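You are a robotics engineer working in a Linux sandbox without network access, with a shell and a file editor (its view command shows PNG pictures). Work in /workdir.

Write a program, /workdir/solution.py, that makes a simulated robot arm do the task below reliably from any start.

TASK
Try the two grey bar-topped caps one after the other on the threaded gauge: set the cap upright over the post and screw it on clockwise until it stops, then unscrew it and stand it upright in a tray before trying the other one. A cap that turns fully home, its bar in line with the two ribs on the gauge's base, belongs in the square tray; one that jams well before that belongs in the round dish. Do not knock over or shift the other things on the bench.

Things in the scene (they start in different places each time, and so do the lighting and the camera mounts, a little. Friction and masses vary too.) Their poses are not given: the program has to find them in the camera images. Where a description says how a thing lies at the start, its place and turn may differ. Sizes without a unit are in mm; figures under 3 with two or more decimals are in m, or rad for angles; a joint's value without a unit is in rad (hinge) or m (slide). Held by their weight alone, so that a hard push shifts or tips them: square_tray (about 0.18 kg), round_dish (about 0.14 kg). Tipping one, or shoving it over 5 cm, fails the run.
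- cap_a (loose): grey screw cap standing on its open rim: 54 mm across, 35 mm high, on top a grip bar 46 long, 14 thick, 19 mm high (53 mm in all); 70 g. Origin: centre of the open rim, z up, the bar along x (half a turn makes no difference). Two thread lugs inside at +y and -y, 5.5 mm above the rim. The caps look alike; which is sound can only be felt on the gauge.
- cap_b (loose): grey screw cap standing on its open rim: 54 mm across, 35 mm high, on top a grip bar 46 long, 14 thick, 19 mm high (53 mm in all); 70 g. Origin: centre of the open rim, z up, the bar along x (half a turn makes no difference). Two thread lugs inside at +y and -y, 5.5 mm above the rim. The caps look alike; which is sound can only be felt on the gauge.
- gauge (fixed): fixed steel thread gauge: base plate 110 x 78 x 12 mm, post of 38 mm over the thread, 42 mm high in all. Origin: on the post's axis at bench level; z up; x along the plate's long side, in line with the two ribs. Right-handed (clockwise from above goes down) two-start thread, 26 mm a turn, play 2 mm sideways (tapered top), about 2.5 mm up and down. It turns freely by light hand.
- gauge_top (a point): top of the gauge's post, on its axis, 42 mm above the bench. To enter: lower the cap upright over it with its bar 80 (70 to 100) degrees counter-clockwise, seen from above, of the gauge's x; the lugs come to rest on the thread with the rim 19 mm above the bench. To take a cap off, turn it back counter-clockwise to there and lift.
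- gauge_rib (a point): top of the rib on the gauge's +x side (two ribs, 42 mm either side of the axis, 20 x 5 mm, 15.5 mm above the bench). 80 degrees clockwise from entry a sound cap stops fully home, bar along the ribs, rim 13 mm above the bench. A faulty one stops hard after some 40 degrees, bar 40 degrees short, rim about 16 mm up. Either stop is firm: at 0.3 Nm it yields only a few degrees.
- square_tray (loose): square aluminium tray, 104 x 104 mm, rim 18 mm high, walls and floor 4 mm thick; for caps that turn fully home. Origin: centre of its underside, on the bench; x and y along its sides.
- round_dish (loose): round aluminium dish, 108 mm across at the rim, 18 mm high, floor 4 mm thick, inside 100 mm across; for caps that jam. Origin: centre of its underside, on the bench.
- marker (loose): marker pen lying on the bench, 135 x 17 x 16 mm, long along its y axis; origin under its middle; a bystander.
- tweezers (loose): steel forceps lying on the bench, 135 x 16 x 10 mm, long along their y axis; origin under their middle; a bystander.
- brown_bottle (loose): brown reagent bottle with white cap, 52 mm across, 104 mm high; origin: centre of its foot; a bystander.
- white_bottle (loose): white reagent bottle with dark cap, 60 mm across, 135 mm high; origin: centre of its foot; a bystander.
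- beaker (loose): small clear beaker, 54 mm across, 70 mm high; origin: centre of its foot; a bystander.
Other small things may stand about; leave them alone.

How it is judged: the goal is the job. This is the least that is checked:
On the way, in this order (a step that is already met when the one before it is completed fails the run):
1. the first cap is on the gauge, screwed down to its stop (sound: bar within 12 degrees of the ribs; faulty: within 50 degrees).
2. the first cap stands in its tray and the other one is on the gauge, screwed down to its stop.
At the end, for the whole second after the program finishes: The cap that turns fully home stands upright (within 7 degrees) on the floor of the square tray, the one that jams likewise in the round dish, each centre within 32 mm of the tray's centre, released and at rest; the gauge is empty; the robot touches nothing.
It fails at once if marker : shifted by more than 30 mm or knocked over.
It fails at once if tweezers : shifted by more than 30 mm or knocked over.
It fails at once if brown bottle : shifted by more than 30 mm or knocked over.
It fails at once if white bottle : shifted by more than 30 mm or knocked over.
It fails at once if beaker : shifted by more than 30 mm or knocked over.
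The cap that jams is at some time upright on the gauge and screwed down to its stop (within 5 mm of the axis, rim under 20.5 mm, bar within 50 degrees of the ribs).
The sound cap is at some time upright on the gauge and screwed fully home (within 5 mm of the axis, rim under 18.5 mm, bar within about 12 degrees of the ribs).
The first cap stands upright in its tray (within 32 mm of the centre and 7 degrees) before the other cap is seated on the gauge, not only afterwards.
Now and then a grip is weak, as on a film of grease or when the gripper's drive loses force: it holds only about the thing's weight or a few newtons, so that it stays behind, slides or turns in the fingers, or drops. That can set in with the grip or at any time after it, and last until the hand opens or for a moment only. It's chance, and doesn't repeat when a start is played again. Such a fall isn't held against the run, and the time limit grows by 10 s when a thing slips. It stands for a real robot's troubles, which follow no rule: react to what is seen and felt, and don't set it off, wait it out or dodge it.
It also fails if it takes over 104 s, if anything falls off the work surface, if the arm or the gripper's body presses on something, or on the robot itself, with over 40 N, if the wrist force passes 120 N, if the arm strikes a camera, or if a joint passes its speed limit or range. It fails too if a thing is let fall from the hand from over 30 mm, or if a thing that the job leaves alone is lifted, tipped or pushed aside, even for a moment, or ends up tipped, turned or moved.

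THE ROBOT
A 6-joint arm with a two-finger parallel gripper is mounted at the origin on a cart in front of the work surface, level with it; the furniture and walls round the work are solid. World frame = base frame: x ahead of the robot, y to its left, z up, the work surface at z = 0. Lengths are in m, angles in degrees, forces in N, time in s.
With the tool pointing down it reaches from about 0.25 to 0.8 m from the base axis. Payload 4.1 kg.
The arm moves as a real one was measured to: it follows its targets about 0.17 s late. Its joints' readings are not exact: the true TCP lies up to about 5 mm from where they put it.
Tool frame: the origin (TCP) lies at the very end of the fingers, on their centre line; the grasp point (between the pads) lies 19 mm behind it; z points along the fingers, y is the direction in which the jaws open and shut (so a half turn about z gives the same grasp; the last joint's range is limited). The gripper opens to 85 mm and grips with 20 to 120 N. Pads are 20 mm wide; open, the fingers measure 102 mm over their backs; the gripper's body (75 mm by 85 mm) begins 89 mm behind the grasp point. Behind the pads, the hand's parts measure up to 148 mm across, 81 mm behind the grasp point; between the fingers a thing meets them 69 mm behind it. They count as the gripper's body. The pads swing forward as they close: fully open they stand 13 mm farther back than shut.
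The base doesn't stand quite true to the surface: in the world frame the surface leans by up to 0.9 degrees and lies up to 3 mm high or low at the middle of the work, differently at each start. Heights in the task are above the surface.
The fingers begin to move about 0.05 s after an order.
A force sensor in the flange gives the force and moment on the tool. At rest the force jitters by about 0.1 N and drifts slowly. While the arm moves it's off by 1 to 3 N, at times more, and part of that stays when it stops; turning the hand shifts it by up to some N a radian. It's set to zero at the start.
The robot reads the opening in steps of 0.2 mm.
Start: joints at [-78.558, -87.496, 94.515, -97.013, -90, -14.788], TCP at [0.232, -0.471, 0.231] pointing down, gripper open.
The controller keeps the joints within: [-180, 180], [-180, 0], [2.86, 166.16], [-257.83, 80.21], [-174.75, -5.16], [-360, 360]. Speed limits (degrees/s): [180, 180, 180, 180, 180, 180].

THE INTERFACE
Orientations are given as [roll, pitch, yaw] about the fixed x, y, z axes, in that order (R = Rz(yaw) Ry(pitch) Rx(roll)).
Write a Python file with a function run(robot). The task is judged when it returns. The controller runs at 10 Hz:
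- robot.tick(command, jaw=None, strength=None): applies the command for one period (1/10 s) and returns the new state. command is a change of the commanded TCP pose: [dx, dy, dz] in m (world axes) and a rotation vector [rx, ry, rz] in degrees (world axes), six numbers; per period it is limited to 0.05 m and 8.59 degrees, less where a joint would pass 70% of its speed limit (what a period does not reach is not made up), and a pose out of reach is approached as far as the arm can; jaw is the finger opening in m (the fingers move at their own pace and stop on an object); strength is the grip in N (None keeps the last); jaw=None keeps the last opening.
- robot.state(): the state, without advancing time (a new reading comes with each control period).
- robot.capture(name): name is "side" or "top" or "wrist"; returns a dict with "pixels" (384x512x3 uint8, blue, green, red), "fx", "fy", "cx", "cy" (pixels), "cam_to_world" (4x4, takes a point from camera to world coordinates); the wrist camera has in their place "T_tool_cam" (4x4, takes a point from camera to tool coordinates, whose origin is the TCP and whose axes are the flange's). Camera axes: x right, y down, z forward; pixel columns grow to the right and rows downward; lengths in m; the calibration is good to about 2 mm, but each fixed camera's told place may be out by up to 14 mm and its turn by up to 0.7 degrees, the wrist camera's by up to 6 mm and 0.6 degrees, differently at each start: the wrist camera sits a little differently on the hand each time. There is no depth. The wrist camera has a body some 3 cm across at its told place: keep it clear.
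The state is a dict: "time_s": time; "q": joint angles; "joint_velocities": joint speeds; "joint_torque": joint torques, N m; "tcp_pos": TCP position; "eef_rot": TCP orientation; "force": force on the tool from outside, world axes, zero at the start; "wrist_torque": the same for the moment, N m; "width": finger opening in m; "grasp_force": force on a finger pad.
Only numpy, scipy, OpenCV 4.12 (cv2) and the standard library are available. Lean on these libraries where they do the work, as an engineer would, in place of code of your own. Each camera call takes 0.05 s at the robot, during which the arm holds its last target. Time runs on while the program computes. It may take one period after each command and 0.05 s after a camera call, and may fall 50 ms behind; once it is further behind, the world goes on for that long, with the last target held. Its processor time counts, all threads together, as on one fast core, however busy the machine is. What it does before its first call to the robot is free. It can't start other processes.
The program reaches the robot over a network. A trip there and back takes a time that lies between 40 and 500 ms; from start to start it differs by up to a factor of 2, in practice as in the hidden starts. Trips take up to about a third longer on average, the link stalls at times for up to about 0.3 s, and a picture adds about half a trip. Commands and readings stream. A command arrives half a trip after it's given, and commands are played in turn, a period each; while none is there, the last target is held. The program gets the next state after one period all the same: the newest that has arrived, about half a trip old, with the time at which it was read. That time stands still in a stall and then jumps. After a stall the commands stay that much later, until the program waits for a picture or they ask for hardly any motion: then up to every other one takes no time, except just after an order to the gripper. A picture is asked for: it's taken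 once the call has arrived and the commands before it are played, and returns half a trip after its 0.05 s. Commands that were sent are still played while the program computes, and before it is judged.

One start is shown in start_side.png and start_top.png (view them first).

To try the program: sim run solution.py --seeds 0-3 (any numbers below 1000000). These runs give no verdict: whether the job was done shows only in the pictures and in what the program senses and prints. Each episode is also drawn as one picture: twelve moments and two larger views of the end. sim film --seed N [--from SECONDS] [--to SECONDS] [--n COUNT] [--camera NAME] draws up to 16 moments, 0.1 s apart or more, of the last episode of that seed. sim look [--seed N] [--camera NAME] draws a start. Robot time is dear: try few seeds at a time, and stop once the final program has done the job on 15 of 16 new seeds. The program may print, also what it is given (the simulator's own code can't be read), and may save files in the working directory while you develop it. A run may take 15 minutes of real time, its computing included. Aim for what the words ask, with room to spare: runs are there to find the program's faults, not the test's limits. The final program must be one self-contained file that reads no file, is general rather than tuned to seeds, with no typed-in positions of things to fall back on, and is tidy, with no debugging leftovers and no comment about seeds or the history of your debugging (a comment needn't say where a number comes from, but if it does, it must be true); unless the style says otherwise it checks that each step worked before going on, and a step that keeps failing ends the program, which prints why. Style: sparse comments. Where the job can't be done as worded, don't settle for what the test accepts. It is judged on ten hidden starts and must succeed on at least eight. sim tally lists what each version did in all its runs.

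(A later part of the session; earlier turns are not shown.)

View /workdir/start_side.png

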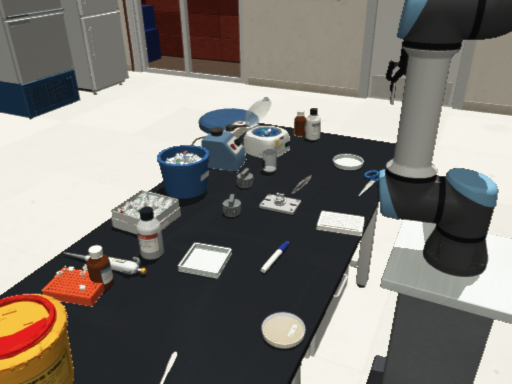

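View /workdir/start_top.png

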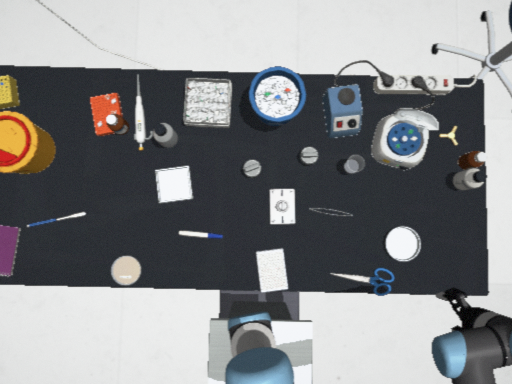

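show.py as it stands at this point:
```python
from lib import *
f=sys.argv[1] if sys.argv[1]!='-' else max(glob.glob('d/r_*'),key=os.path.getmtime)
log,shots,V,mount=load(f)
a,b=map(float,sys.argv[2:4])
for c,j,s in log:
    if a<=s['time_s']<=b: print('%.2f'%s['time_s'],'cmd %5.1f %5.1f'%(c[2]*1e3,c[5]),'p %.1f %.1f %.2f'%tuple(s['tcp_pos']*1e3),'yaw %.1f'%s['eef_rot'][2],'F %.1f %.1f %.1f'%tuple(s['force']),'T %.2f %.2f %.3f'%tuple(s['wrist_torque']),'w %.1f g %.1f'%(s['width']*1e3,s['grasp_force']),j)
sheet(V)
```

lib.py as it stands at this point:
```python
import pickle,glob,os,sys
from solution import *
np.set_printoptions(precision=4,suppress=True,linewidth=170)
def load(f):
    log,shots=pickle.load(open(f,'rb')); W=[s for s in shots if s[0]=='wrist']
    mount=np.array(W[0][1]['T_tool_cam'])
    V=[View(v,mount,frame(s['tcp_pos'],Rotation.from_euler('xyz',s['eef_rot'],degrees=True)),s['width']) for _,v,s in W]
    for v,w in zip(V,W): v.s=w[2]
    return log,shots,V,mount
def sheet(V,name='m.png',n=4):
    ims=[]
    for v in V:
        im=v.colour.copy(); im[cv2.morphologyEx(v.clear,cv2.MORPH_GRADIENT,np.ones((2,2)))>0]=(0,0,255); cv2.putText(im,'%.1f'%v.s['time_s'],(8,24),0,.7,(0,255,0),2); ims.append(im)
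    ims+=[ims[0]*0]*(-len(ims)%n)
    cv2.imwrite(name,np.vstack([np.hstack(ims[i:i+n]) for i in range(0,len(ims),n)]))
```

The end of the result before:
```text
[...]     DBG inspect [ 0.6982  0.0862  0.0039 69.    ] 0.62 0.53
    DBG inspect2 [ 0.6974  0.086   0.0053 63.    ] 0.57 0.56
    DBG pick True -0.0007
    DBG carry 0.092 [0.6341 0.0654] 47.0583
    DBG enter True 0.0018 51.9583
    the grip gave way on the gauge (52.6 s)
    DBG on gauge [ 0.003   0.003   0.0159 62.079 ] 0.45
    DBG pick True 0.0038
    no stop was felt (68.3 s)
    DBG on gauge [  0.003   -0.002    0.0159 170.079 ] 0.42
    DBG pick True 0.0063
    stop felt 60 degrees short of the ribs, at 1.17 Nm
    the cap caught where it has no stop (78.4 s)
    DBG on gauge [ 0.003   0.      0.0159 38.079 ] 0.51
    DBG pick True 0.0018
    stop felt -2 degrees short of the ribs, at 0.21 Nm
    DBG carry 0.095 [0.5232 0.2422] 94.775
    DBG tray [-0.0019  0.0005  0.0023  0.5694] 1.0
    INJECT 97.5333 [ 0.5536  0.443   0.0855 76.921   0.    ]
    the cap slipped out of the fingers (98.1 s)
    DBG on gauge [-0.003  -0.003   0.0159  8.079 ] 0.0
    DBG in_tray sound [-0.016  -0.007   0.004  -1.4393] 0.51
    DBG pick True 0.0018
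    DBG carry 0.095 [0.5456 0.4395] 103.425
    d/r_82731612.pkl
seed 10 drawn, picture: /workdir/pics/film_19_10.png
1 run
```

```bash
cd /workdir; python3 show.py d/r_82731612.pkl 50.5 69 | awk 'NR%2==0' | cut -c1-125; python3 - <<'E'
from lib import *
V=load('d/r_82731612.pkl')[2]; W=load('d/r_82583215.pkl')[2]
ims=[cv2.resize(v.colour[90:250,185:345],None,fx=3,fy=3,interpolation=cv2.INTER_CUBIC) for v in V[9:14]+W[6:8]+[W[12]]]
cv2.imwrite('m1.png',np.vstack([np.hstack(ims[:4]),np.hstack(ims[4:])])); print([v.s['time_s'] for v in V[9:14]+W[6:8]+[W[12]]])
E
python3 show.py d/r_82583215.pkl 26 37 | awk 'NR%3==0' | cut -c1-125
```

View /workdir/m1.png

```text
50.66 cmd  -0.5   0.0 p 570.7 44.9 66.59 yaw 76.9 F 4.6 -2.9 0.1 T 0.04 0.06 0.075 w 12.5 g 21.8 None
50.83 cmd  -0.5   0.0 p 570.6 44.9 64.04 yaw 76.9 F 4.6 -3.7 -0.3 T 0.07 0.06 0.050 w 12.5 g 21.8 None
51.04 cmd  -0.5   0.0 p 570.7 44.9 62.46 yaw 76.9 F 4.5 -3.5 -0.5 T 0.08 0.07 0.051 w 12.5 g 21.8 None
51.12 cmd  -0.5   0.0 p 570.7 44.9 61.99 yaw 76.9 F 4.3 -3.6 -0.9 T 0.07 0.06 0.060 w 12.5 g 21.8 None
51.46 cmd  -0.5   0.0 p 570.6 44.9 60.42 yaw 76.9 F 4.8 -3.1 -0.1 T 0.06 0.07 0.064 w 12.5 g 21.8 None
51.65 cmd  -0.5   0.0 p 570.7 44.9 59.73 yaw 76.9 F 4.7 -3.4 0.1 T 0.05 0.07 0.074 w 12.5 g 21.8 None
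51.86 cmd  -0.5   0.0 p 570.8 44.9 58.88 yaw 76.9 F 4.5 -3.2 3.2 T 0.07 0.15 0.067 w 12.5 g 22.1 None
52.06 cmd   0.5   0.0 p 571.1 44.9 58.45 yaw 76.9 F 2.4 -2.7 12.4 T 0.25 1.05 0.051 w 12.5 g 27.6 None
52.26 cmd   0.0   0.0 p 571.2 44.9 58.49 yaw 76.9 F 5.6 -3.1 6.1 T 0.24 0.12 0.064 w 12.9 g 19.8 None
52.46 cmd   0.0   0.0 p 570.7 44.9 59.34 yaw 76.9 F 4.9 -3.7 -0.8 T 0.07 0.08 0.066 w 12.9 g 16.7 None
52.65 cmd   0.0   0.0 p 570.7 44.9 59.73 yaw 76.9 F 4.9 -3.6 -0.7 T 0.07 0.08 0.065 w 12.5 g 21.9 None
52.86 cmd   0.0   0.0 p 570.7 44.9 59.78 yaw 76.9 F 5.1 -3.4 -0.4 T 0.07 0.07 0.070 w 12.5 g 21.9 0.038
53.06 cmd   0.0   0.0 p 570.7 44.9 59.86 yaw 76.9 F 5.0 -3.3 0.4 T 0.07 0.08 0.067 w 37.8 g 0.0 0.038
53.26 cmd  26.3   0.0 p 570.7 44.9 59.92 yaw 76.9 F 5.1 -3.5 -0.5 T 0.06 0.06 0.080 w 38.0 g 0.0 None
53.45 cmd  17.5   0.0 p 570.9 44.9 85.12 yaw 76.9 F 4.8 -3.1 -0.6 T 0.07 0.07 0.073 w 38.0 g 0.0 None
53.65 cmd   0.0   0.0 p 571.1 43.1 132.68 yaw 76.9 F 4.7 -2.4 0.0 T 0.15 0.07 0.063 w 38.0 g 0.0 None
53.86 cmd   0.0   0.0 p 566.7 25.3 160.62 yaw 76.9 F 4.9 -2.2 0.5 T 0.06 0.10 0.094 w 38.0 g 0.0 0.085
54.06 cmd   0.0   0.0 p 562.5 9.0 164.63 yaw 76.9 F 4.4 -3.3 0.3 T 0.00 0.10 0.091 w 51.4 g 0.0 None
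54.51 cmd   0.0  -5.7 p 561.6 5.9 165.01 yaw 76.9 F 5.0 -2.5 -0.3 T 0.06 0.09 0.096 w 85.1 g 0.0 0.038
54.71 cmd   0.0  -5.7 p 563.3 12.7 165.02 yaw 72.8 F 4.6 -3.6 0.4 T 0.02 0.07 0.066 w 62.9 g 0.0 0.038
54.91 cmd -17.9  -1.9 p 567.4 30.0 164.38 yaw 62.7 F 4.4 -3.6 0.9 T 0.12 0.05 0.075 w 38.0 g 0.0 0.038
55.11 cmd -17.9   0.0 p 570.6 41.9 145.33 yaw 55.8 F 4.0 -4.0 2.1 T 0.13 0.05 0.091 w 38.0 g 0.0 0.038
55.30 cmd   0.0   0.0 p 570.9 44.6 106.55 yaw 54.2 F 3.4 -3.0 -0.9 T 0.05 0.05 0.096 w 38.0 g 0.0 None
55.51 cmd   0.0   0.0 p 570.6 44.9 86.81 yaw 54.0 F 3.9 -4.3 -0.1 T 0.07 0.05 0.108 w 38.0 g 0.0 None
55.70 cmd  -3.2   0.0 p 570.7 44.9 84.44 yaw 54.0 F 3.2 -3.5 0.7 T 0.07 0.05 0.096 w 38.0 g 0.0 None
55.89 cmd  -3.2   0.0 p 570.7 44.9 80.21 yaw 54.0 F 3.5 -4.0 0.9 T 0.04 0.04 0.095 w 38.0 g 0.0 None
56.11 cmd  -3.2   0.0 p 570.7 44.9 73.74 yaw 54.0 F 4.1 -4.1 1.3 T 0.05 0.06 0.109 w 38.0 g 0.0 None
56.30 cmd  -1.0   0.0 p 570.7 44.9 67.82 yaw 54.0 F 4.0 -3.5 -0.0 T 0.06 0.06 0.104 w 34.5 g 0.0 None
56.49 cmd  -1.0   0.0 p 570.7 44.9 65.18 yaw 54.0 F 3.7 -3.6 0.4 T 0.06 0.06 0.096 w 21.0 g 0.0 None
56.70 cmd  -1.0   0.0 p 570.7 44.9 63.10 yaw 54.0 F 3.4 -3.9 0.3 T 0.06 0.05 0.093 w 21.0 g 0.0 None
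56.91 cmd  -0.5   0.0 p 570.7 44.9 61.03 yaw 54.0 F 3.2 -3.1 0.4 T 0.05 0.05 0.093 w 21.0 g 0.0 None
57.11 cmd  -0.5   0.0 p 570.9 44.7 59.90 yaw 54.0 F 3.2 -5.1 3.5 T -0.37 0.17 0.083 w 21.0 g 1.4 None
57.31 cmd   0.0   0.0 p 571.0 44.5 59.37 yaw 54.0 F 1.4 -6.1 8.2 T -0.78 0.75 0.100 w 21.0 g 3.5 0.0
57.51 cmd   0.0   0.0 p 570.8 44.6 60.09 yaw 54.0 F 3.2 -5.2 1.5 T -0.51 0.12 0.084 w 10.2 g 52.7 0.0
57.70 cmd   0.0   0.0 p 570.8 44.7 60.20 yaw 54.0 F 3.5 -5.3 1.1 T -0.43 0.01 0.097 w 10.2 g 52.6 0.0
57.91 cmd   0.3   0.0 p 570.8 44.7 60.24 yaw 54.0 F 3.6 -4.9 0.9 T -0.39 0.01 0.097 w 10.2 g 52.6 None
58.09 cmd   0.0   0.0 p 570.7 44.8 60.63 yaw 54.0 F 3.8 -4.3 -0.3 T -0.12 0.14 0.105 w 10.2 g 52.4 None
58.31 cmd   0.4   5.0 p 570.6 44.9 60.84 yaw 54.3 F 3.7 -3.8 -0.6 T -0.04 0.17 0.104 w 10.2 g 52.4 None
58.51 cmd   0.4   5.0 p 570.6 44.9 61.35 yaw 61.1 F 3.9 -4.4 -1.1 T 0.07 0.06 0.085 w 10.2 g 52.4 None
58.69 cmd   0.0   0.0 p 570.7 44.9 62.00 yaw 69.9 F 4.1 -2.8 -0.6 T 0.04 0.07 0.086 w 10.2 g 52.4 None
58.91 cmd   0.0   0.0 p 570.7 44.9 62.44 yaw 76.0 F 4.6 -3.7 -1.0 T 0.07 0.09 0.072 w 10.2 g 52.4 None
59.11 cmd  -0.2  -3.0 p 570.7 44.9 62.51 yaw 76.8 F 5.0 -3.1 -0.6 T 0.05 0.08 0.078 w 10.2 g 52.4 None
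59.31 cmd  -0.2  -3.0 p 570.7 44.9 62.38 yaw 75.1 F 4.6 -2.8 -1.3 T 0.06 0.09 0.083 w 10.2 g 52.4 None
59.51 cmd  -0.2  -3.0 p 570.7 44.9 62.00 yaw 69.8 F 4.7 -2.8 -1.0 T 0.05 0.08 0.097 w 10.2 g 52.4 None
59.71 cmd  -0.2  -3.0 p 570.7 44.9 61.57 yaw 63.9 F 4.3 -3.6 -0.9 T 0.07 0.07 0.090 w 10.2 g 52.4 None
59.91 cmd  -0.2  -3.0 p 570.7 44.9 61.14 yaw 57.9 F 3.6 -4.2 -0.6 T -0.04 0.09 0.089 w 10.2 g 52.5 None
60.10 cmd  -0.2  -3.0 p 570.6 44.9 60.73 yaw 52.4 F 2.6 -4.6 -0.5 T -0.07 0.12 0.079 w 10.2 g 52.5 None
60.31 cmd  -0.2  -2.2 p 570.6 44.9 60.28 yaw 46.1 F 3.2 -4.4 -0.1 T -0.02 0.10 0.094 w 10.2 g 52.5 None
60.51 cmd  -0.1  -1.4 p 570.6 44.8 59.94 yaw 40.7 F 1.7 -4.1 1.3 T -0.22 0.38 0.129 w 10.2 g 52.6 None
60.71 cmd  -0.0  -0.9 p 570.7 44.7 59.82 yaw 36.9 F 0.9 -4.8 3.6 T -0.26 0.75 0.151 w 10.2 g 52.9 None
60.91 cmd   0.0  -0.6 p 570.7 44.7 59.75 yaw 34.4 F -0.6 -4.6 5.0 T -0.30 0.93 0.148 w 10.2 g 53.0 None
61.11 cmd   0.0  -0.6 p 570.7 44.7 59.75 yaw 32.8 F -0.0 -5.1 5.6 T -0.25 0.98 0.170 w 10.2 g 53.0 None
61.31 cmd   0.0  -0.6 p 570.7 44.8 59.76 yaw 31.5 F 0.0 -4.7 5.4 T -0.19 0.93 0.159 w 10.2 g 53.0 None
61.51 cmd   0.0  -0.6 p 570.7 44.8 59.77 yaw 30.3 F 0.2 -5.1 4.4 T -0.10 0.86 0.162 w 10.2 g 52.9 None
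61.71 cmd   0.0  -0.6 p 570.7 44.8 59.80 yaw 29.1 F -0.6 -4.7 3.6 T -0.01 0.83 0.143 w 10.2 g 52.9 None
61.91 cmd  -0.0  -0.6 p 570.7 44.9 59.80 yaw 27.9 F -0.2 -4.4 3.8 T 0.06 0.84 0.146 w 10.2 g 52.8 None
62.11 cmd  -0.0  -0.9 p 570.6 44.9 59.79 yaw 26.7 F -0.8 -3.8 4.0 T 0.09 0.91 0.142 w 10.2 g 52.9 None
62.31 cmd  -0.0  -1.3 p 570.6 44.9 59.78 yaw 25.2 F -1.0 -3.7 4.7 T 0.12 1.03 0.156 w 10.2 g 52.9 None
62.50 cmd  -0.1  -1.8 p 570.6 44.9 59.77 yaw 23.2 F -1.6 -3.4 5.5 T 0.17 1.19 0.160 w 10.2 g 53.0 None
62.71 cmd  -0.1  -2.6 p 570.6 44.9 59.71 yaw 20.2 F -2.5 -2.9 6.6 T 0.23 1.43 0.168 w 10.2 g 53.2 None
62.89 cmd  -0.1  -3.0 p 570.6 45.0 59.65 yaw 16.3 F -2.9 -2.6 8.4 T 0.32 1.63 0.194 w 10.2 g 53.3 None
63.11 cmd  -0.1  -3.0 p 570.7 45.0 59.58 yaw 10.3 F -5.1 -2.7 11.1 T 0.37 1.92 0.195 w 10.2 g 53.6 None
63.30 cmd   0.1  -2.0 p 570.6 45.1 59.49 yaw 4.6 F -8.5 -1.1 14.6 T 0.90 2.90 0.282 w 10.2 g 53.9 None
63.51 cmd   0.0   0.0 p 570.3 45.5 59.42 yaw -0.5 F -9.9 1.2 14.6 T 1.53 3.41 0.296 w 10.2 g 53.9 None
63.69 cmd   0.0   0.0 p 570.3 45.6 59.41 yaw -2.0 F -10.3 2.7 14.5 T 1.72 3.41 0.246 w 10.2 g 53.8 None
63.91 cmd   0.2  -1.2 p 570.3 45.6 59.41 yaw -2.3 F -10.4 2.6 14.4 T 1.73 3.38 0.273 w 10.2 g 53.7 None
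64.11 cmd   0.2  -0.8 p 570.2 45.7 59.43 yaw -4.2 F -9.8 3.1 11.2 T 1.99 3.09 0.284 w 10.2 g 53.4 None
64.30 cmd   0.1  -0.6 p 570.1 45.8 59.50 yaw -6.1 F -8.5 3.4 6.6 T 2.09 2.54 0.286 w 10.2 g 52.9 None
64.51 cmd   0.0  -0.6 p 570.0 45.9 59.54 yaw -7.6 F -7.2 3.4 3.9 T 2.04 2.21 0.286 w 10.2 g 52.5 None
64.71 cmd  -0.0  -0.6 p 569.9 45.8 59.53 yaw -8.8 F -7.0 3.4 2.5 T 1.98 2.21 0.339 w 10.2 g 52.3 None
64.91 cmd  -0.0  -0.6 p 569.8 45.8 59.50 yaw -10.0 F -7.4 3.8 2.0 T 1.96 2.32 0.316 w 10.2 g 52.2 None
65.11 cmd  -0.0  -0.6 p 569.8 45.8 59.47 yaw -11.2 F -8.7 3.8 3.0 T 1.93 2.49 0.324 w 10.2 g 52.3 None
65.31 cmd  -0.0  -0.6 p 569.8 45.8 59.43 yaw -12.4 F -9.1 3.8 3.4 T 1.95 2.64 0.341 w 10.2 g 52.3 None
65.50 cmd  -0.0  -0.6 p 569.8 45.8 59.39 yaw -13.6 F -9.6 3.5 3.6 T 1.92 2.75 0.389 w 10.2 g 52.4 None
65.71 cmd   0.0   0.0 p 569.7 45.8 59.34 yaw -14.8 F -10.1 3.3 3.4 T 1.89 2.86 0.379 w 10.2 g 52.3 None
65.90 cmd  -0.0  -0.6 p 569.7 45.8 59.33 yaw -15.2 F -9.7 3.3 3.1 T 1.88 2.79 0.349 w 10.2 g 52.2 None
66.11 cmd  -0.0  -0.6 p 569.7 45.8 59.32 yaw -15.6 F -9.7 3.3 3.6 T 1.90 2.85 0.433 w 10.2 g 52.3 None
66.30 cmd   0.0   0.0 p 569.6 45.8 59.29 yaw -16.6 F -10.7 3.8 4.5 T 1.87 3.12 0.478 w 10.2 g 52.4 None
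66.51 cmd   0.0  -0.6 p 569.6 45.8 59.27 yaw -17.0 F -10.7 3.7 3.9 T 1.92 3.11 0.404 w 10.2 g 52.3 None
66.71 cmd   0.0   0.0 p 569.6 45.8 59.26 yaw -17.4 F -10.9 3.9 4.1 T 1.90 3.16 0.537 w 10.2 g 52.5 None
66.91 cmd   0.0   0.0 p 569.5 45.8 59.22 yaw -18.1 F -12.0 3.6 4.1 T 1.86 3.55 0.450 w 10.2 g 52.3 None
67.11 cmd   0.0  -0.6 p 569.5 45.8 59.23 yaw -18.3 F -12.2 3.7 4.5 T 1.86 3.64 0.468 w 10.2 g 52.4 None
67.31 cmd   0.0   0.0 p 569.4 45.8 59.21 yaw -19.0 F -13.0 3.4 5.2 T 1.85 3.87 0.641 w 10.2 g 52.9 None
67.51 cmd   0.0  -0.6 p 569.3 45.9 59.16 yaw -19.4 F -14.1 3.7 5.2 T 1.84 4.10 0.389 w 10.2 g 52.2 None
67.71 cmd   0.0  -0.6 p 569.3 45.9 59.16 yaw -19.8 F -14.2 3.6 5.3 T 1.85 4.10 0.512 w 10.2 g 52.4 None
67.90 cmd   0.0   0.0 p 569.2 45.9 59.14 yaw -20.8 F -15.7 3.9 4.9 T 1.89 4.43 0.555 w 10.2 g 52.6 None
68.11 cmd   0.0  -0.6 p 569.1 45.9 59.11 yaw -21.2 F -16.8 4.2 5.1 T 1.83 4.61 0.380 w 10.2 g 52.3 None
68.31 cmd   0.0  -0.6 p 569.1 45.9 59.12 yaw -21.6 F -16.8 4.1 5.2 T 1.85 4.60 0.496 w 10.2 g 52.4 None
68.51 cmd   0.0   0.0 p 569.0 45.9 58.98 yaw -22.6 F -8.6 2.2 -3.9 T 1.37 2.41 0.225 w 13.9 g 8.4 0.038
68.71 cmd   0.0   0.0 p 570.7 44.9 59.88 yaw -23.1 F -0.1 -2.1 -0.3 T 0.04 -0.02 0.074 w 38.0 g 0.0 0.038
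68.91 cmd  26.3   0.0 p 570.5 44.9 60.81 yaw -23.1 F 0.5 -2.0 -2.2 T 0.05 -0.01 0.067 w 38.0 g 0.0 None
[41.4583, 43.3583, 54.4, 70.0083, 80.075, 22.7833, 24.2833, 63.875]
26.27 cmd  -3.2   0.0 p 521.9 -77.5 75.87 yaw 84.0 F -7.4 4.0 -0.1 T -0.03 -0.06 -0.154 w 38.0 g 0.0 None
26.59 cmd  -1.0   0.0 p 521.9 -77.5 67.46 yaw 84.0 F -7.2 4.0 -0.2 T -0.02 -0.06 -0.155 w 38.0 g 0.0 None
26.89 cmd  -1.0   0.0 p 521.9 -77.5 62.29 yaw 84.0 F -7.1 4.4 0.0 T -0.02 -0.06 -0.150 w 21.0 g 0.0 None
27.19 cmd  -0.5   0.0 p 521.9 -77.5 59.31 yaw 84.0 F -7.6 4.3 0.1 T -0.02 -0.07 -0.162 w 21.0 g 0.0 None
27.49 cmd  -0.5   0.0 p 521.9 -77.5 57.11 yaw 84.0 F -6.7 4.4 0.5 T -0.03 -0.06 -0.156 w 21.0 g 0.0 None
27.79 cmd   2.1   0.0 p 522.3 -77.4 56.06 yaw 84.0 F -7.7 6.5 8.1 T 0.87 0.28 -0.182 w 21.0 g 3.9 None
28.09 cmd   0.0   0.0 p 522.3 -77.4 56.28 yaw 84.0 F -8.6 4.7 4.4 T 0.22 0.24 -0.216 w 13.9 g 7.2 0.0
28.39 cmd   0.0   0.0 p 522.3 -77.5 56.82 yaw 84.0 F -6.0 5.0 3.2 T 0.26 -0.38 -0.178 w 10.4 g 51.0 0.0
28.69 cmd   0.0   0.0 p 522.2 -77.5 56.85 yaw 84.0 F -6.5 4.8 2.3 T 0.23 -0.31 -0.173 w 10.4 g 50.9 None
28.99 cmd   0.4   5.0 p 521.9 -77.5 57.26 yaw 84.5 F -6.9 4.1 -1.3 T 0.03 -0.06 -0.161 w 10.4 g 50.6 None
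29.28 cmd   0.4   5.0 p 521.9 -77.5 58.12 yaw 95.6 F -7.8 3.7 -1.6 T 0.02 -0.06 -0.166 w 10.4 g 50.6 None
29.59 cmd   0.0   0.0 p 521.9 -77.5 59.15 yaw 109.7 F -7.9 1.8 -0.3 T 0.05 -0.03 -0.150 w 10.4 g 50.6 None
29.89 cmd  -0.2  -3.0 p 521.9 -77.5 59.33 yaw 112.6 F -9.0 2.9 -1.3 T 0.04 -0.04 -0.174 w 10.4 g 50.6 None
30.18 cmd  -0.2  -3.0 p 521.9 -77.5 59.08 yaw 108.7 F -7.4 3.1 -0.3 T -0.01 -0.04 -0.154 w 10.4 g 50.5 None
30.48 cmd  -0.2  -3.0 p 521.9 -77.5 58.44 yaw 99.9 F -8.2 3.2 -1.4 T -0.01 -0.07 -0.159 w 10.4 g 50.5 None
30.79 cmd  -0.2  -3.0 p 521.9 -77.5 57.78 yaw 90.7 F -6.8 4.1 0.1 T -0.02 -0.06 -0.149 w 10.4 g 50.5 None
31.09 cmd  -0.2  -2.2 p 521.9 -77.5 57.10 yaw 81.7 F -6.9 3.7 -0.5 T -0.02 -0.06 -0.139 w 10.4 g 50.5 None
31.39 cmd  -0.1  -1.1 p 521.9 -77.5 56.57 yaw 74.3 F -7.0 4.2 -0.5 T -0.03 -0.06 -0.145 w 10.4 g 50.5 None
31.69 cmd  -0.0  -0.6 p 521.9 -77.5 56.27 yaw 70.1 F -6.2 5.3 -1.0 T -0.03 -0.08 -0.137 w 10.4 g 50.5 None
31.97 cmd  -0.0  -0.6 p 522.0 -77.5 56.19 yaw 68.0 F -5.4 4.8 -0.4 T -0.06 -0.14 -0.120 w 10.4 g 50.7 None
32.29 cmd  -0.0  -0.6 p 522.0 -77.6 56.13 yaw 66.1 F -5.3 4.9 0.3 T -0.10 -0.19 -0.125 w 10.4 g 50.7 None
32.58 cmd  -0.0  -0.6 p 522.1 -77.6 56.07 yaw 64.3 F -5.6 4.9 1.6 T -0.14 -0.22 -0.117 w 10.4 g 50.8 None
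32.89 cmd  -0.1  -0.9 p 522.2 -77.6 56.02 yaw 62.5 F -4.7 4.2 2.4 T -0.18 -0.25 -0.101 w 10.4 g 50.9 None
33.18 cmd  -0.1  -1.5 p 522.3 -77.7 55.94 yaw 60.1 F -4.6 4.3 3.3 T -0.21 -0.28 -0.094 w 10.4 g 51.0 None
33.48 cmd  -0.2  -2.6 p 522.4 -77.7 55.82 yaw 56.0 F -5.0 4.9 5.9 T -0.11 -0.20 -0.075 w 10.4 g 51.2 None
33.78 cmd  -0.1  -3.0 p 522.5 -77.8 55.64 yaw 49.0 F -5.0 5.1 9.9 T -0.09 0.08 -0.050 w 10.4 g 51.5 None
34.09 cmd   0.1  -2.0 p 522.6 -77.7 55.47 yaw 39.9 F -6.0 6.9 13.9 T 0.49 0.79 0.013 w 10.4 g 51.9 None
34.37 cmd   0.2  -1.0 p 522.3 -77.4 55.41 yaw 33.6 F -7.3 9.2 14.9 T 1.11 1.50 0.042 w 10.4 g 52.0 None
34.69 cmd   0.1  -0.6 p 522.0 -77.2 55.54 yaw 29.6 F -7.3 10.0 10.6 T 1.23 1.49 0.022 w 10.4 g 51.6 None
34.99 cmd   0.0  -0.6 p 521.9 -77.1 55.69 yaw 27.5 F -6.1 9.4 6.2 T 1.29 1.25 0.020 w 10.4 g 51.3 None
35.28 cmd   0.0  -0.6 p 521.8 -77.0 55.75 yaw 25.8 F -6.5 9.3 4.9 T 1.29 1.21 0.068 w 10.4 g 51.1 None
35.59 cmd   0.0   0.0 p 521.7 -77.0 55.72 yaw 23.9 F -7.3 9.8 5.3 T 1.34 1.47 0.116 w 10.4 g 51.1 None
35.88 cmd   0.0  -0.6 p 521.6 -76.9 55.71 yaw 23.0 F -8.0 10.1 5.4 T 1.41 1.63 0.138 w 10.4 g 51.1 None
36.19 cmd   0.0  -0.6 p 521.6 -76.9 55.70 yaw 22.4 F -7.6 10.6 5.5 T 1.47 1.73 0.137 w 10.4 g 51.1 None
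36.45 cmd   0.0  -0.6 p 521.6 -76.9 55.69 yaw 21.9 F -8.3 10.1 5.8 T 1.53 1.77 0.153 w 10.4 g 51.1 None
36.78 cmd   0.4   5.0 p 521.5 -76.9 55.69 yaw 21.2 F -8.4 10.1 5.3 T 1.51 1.84 0.205 w 10.4 g 51.1 None
```

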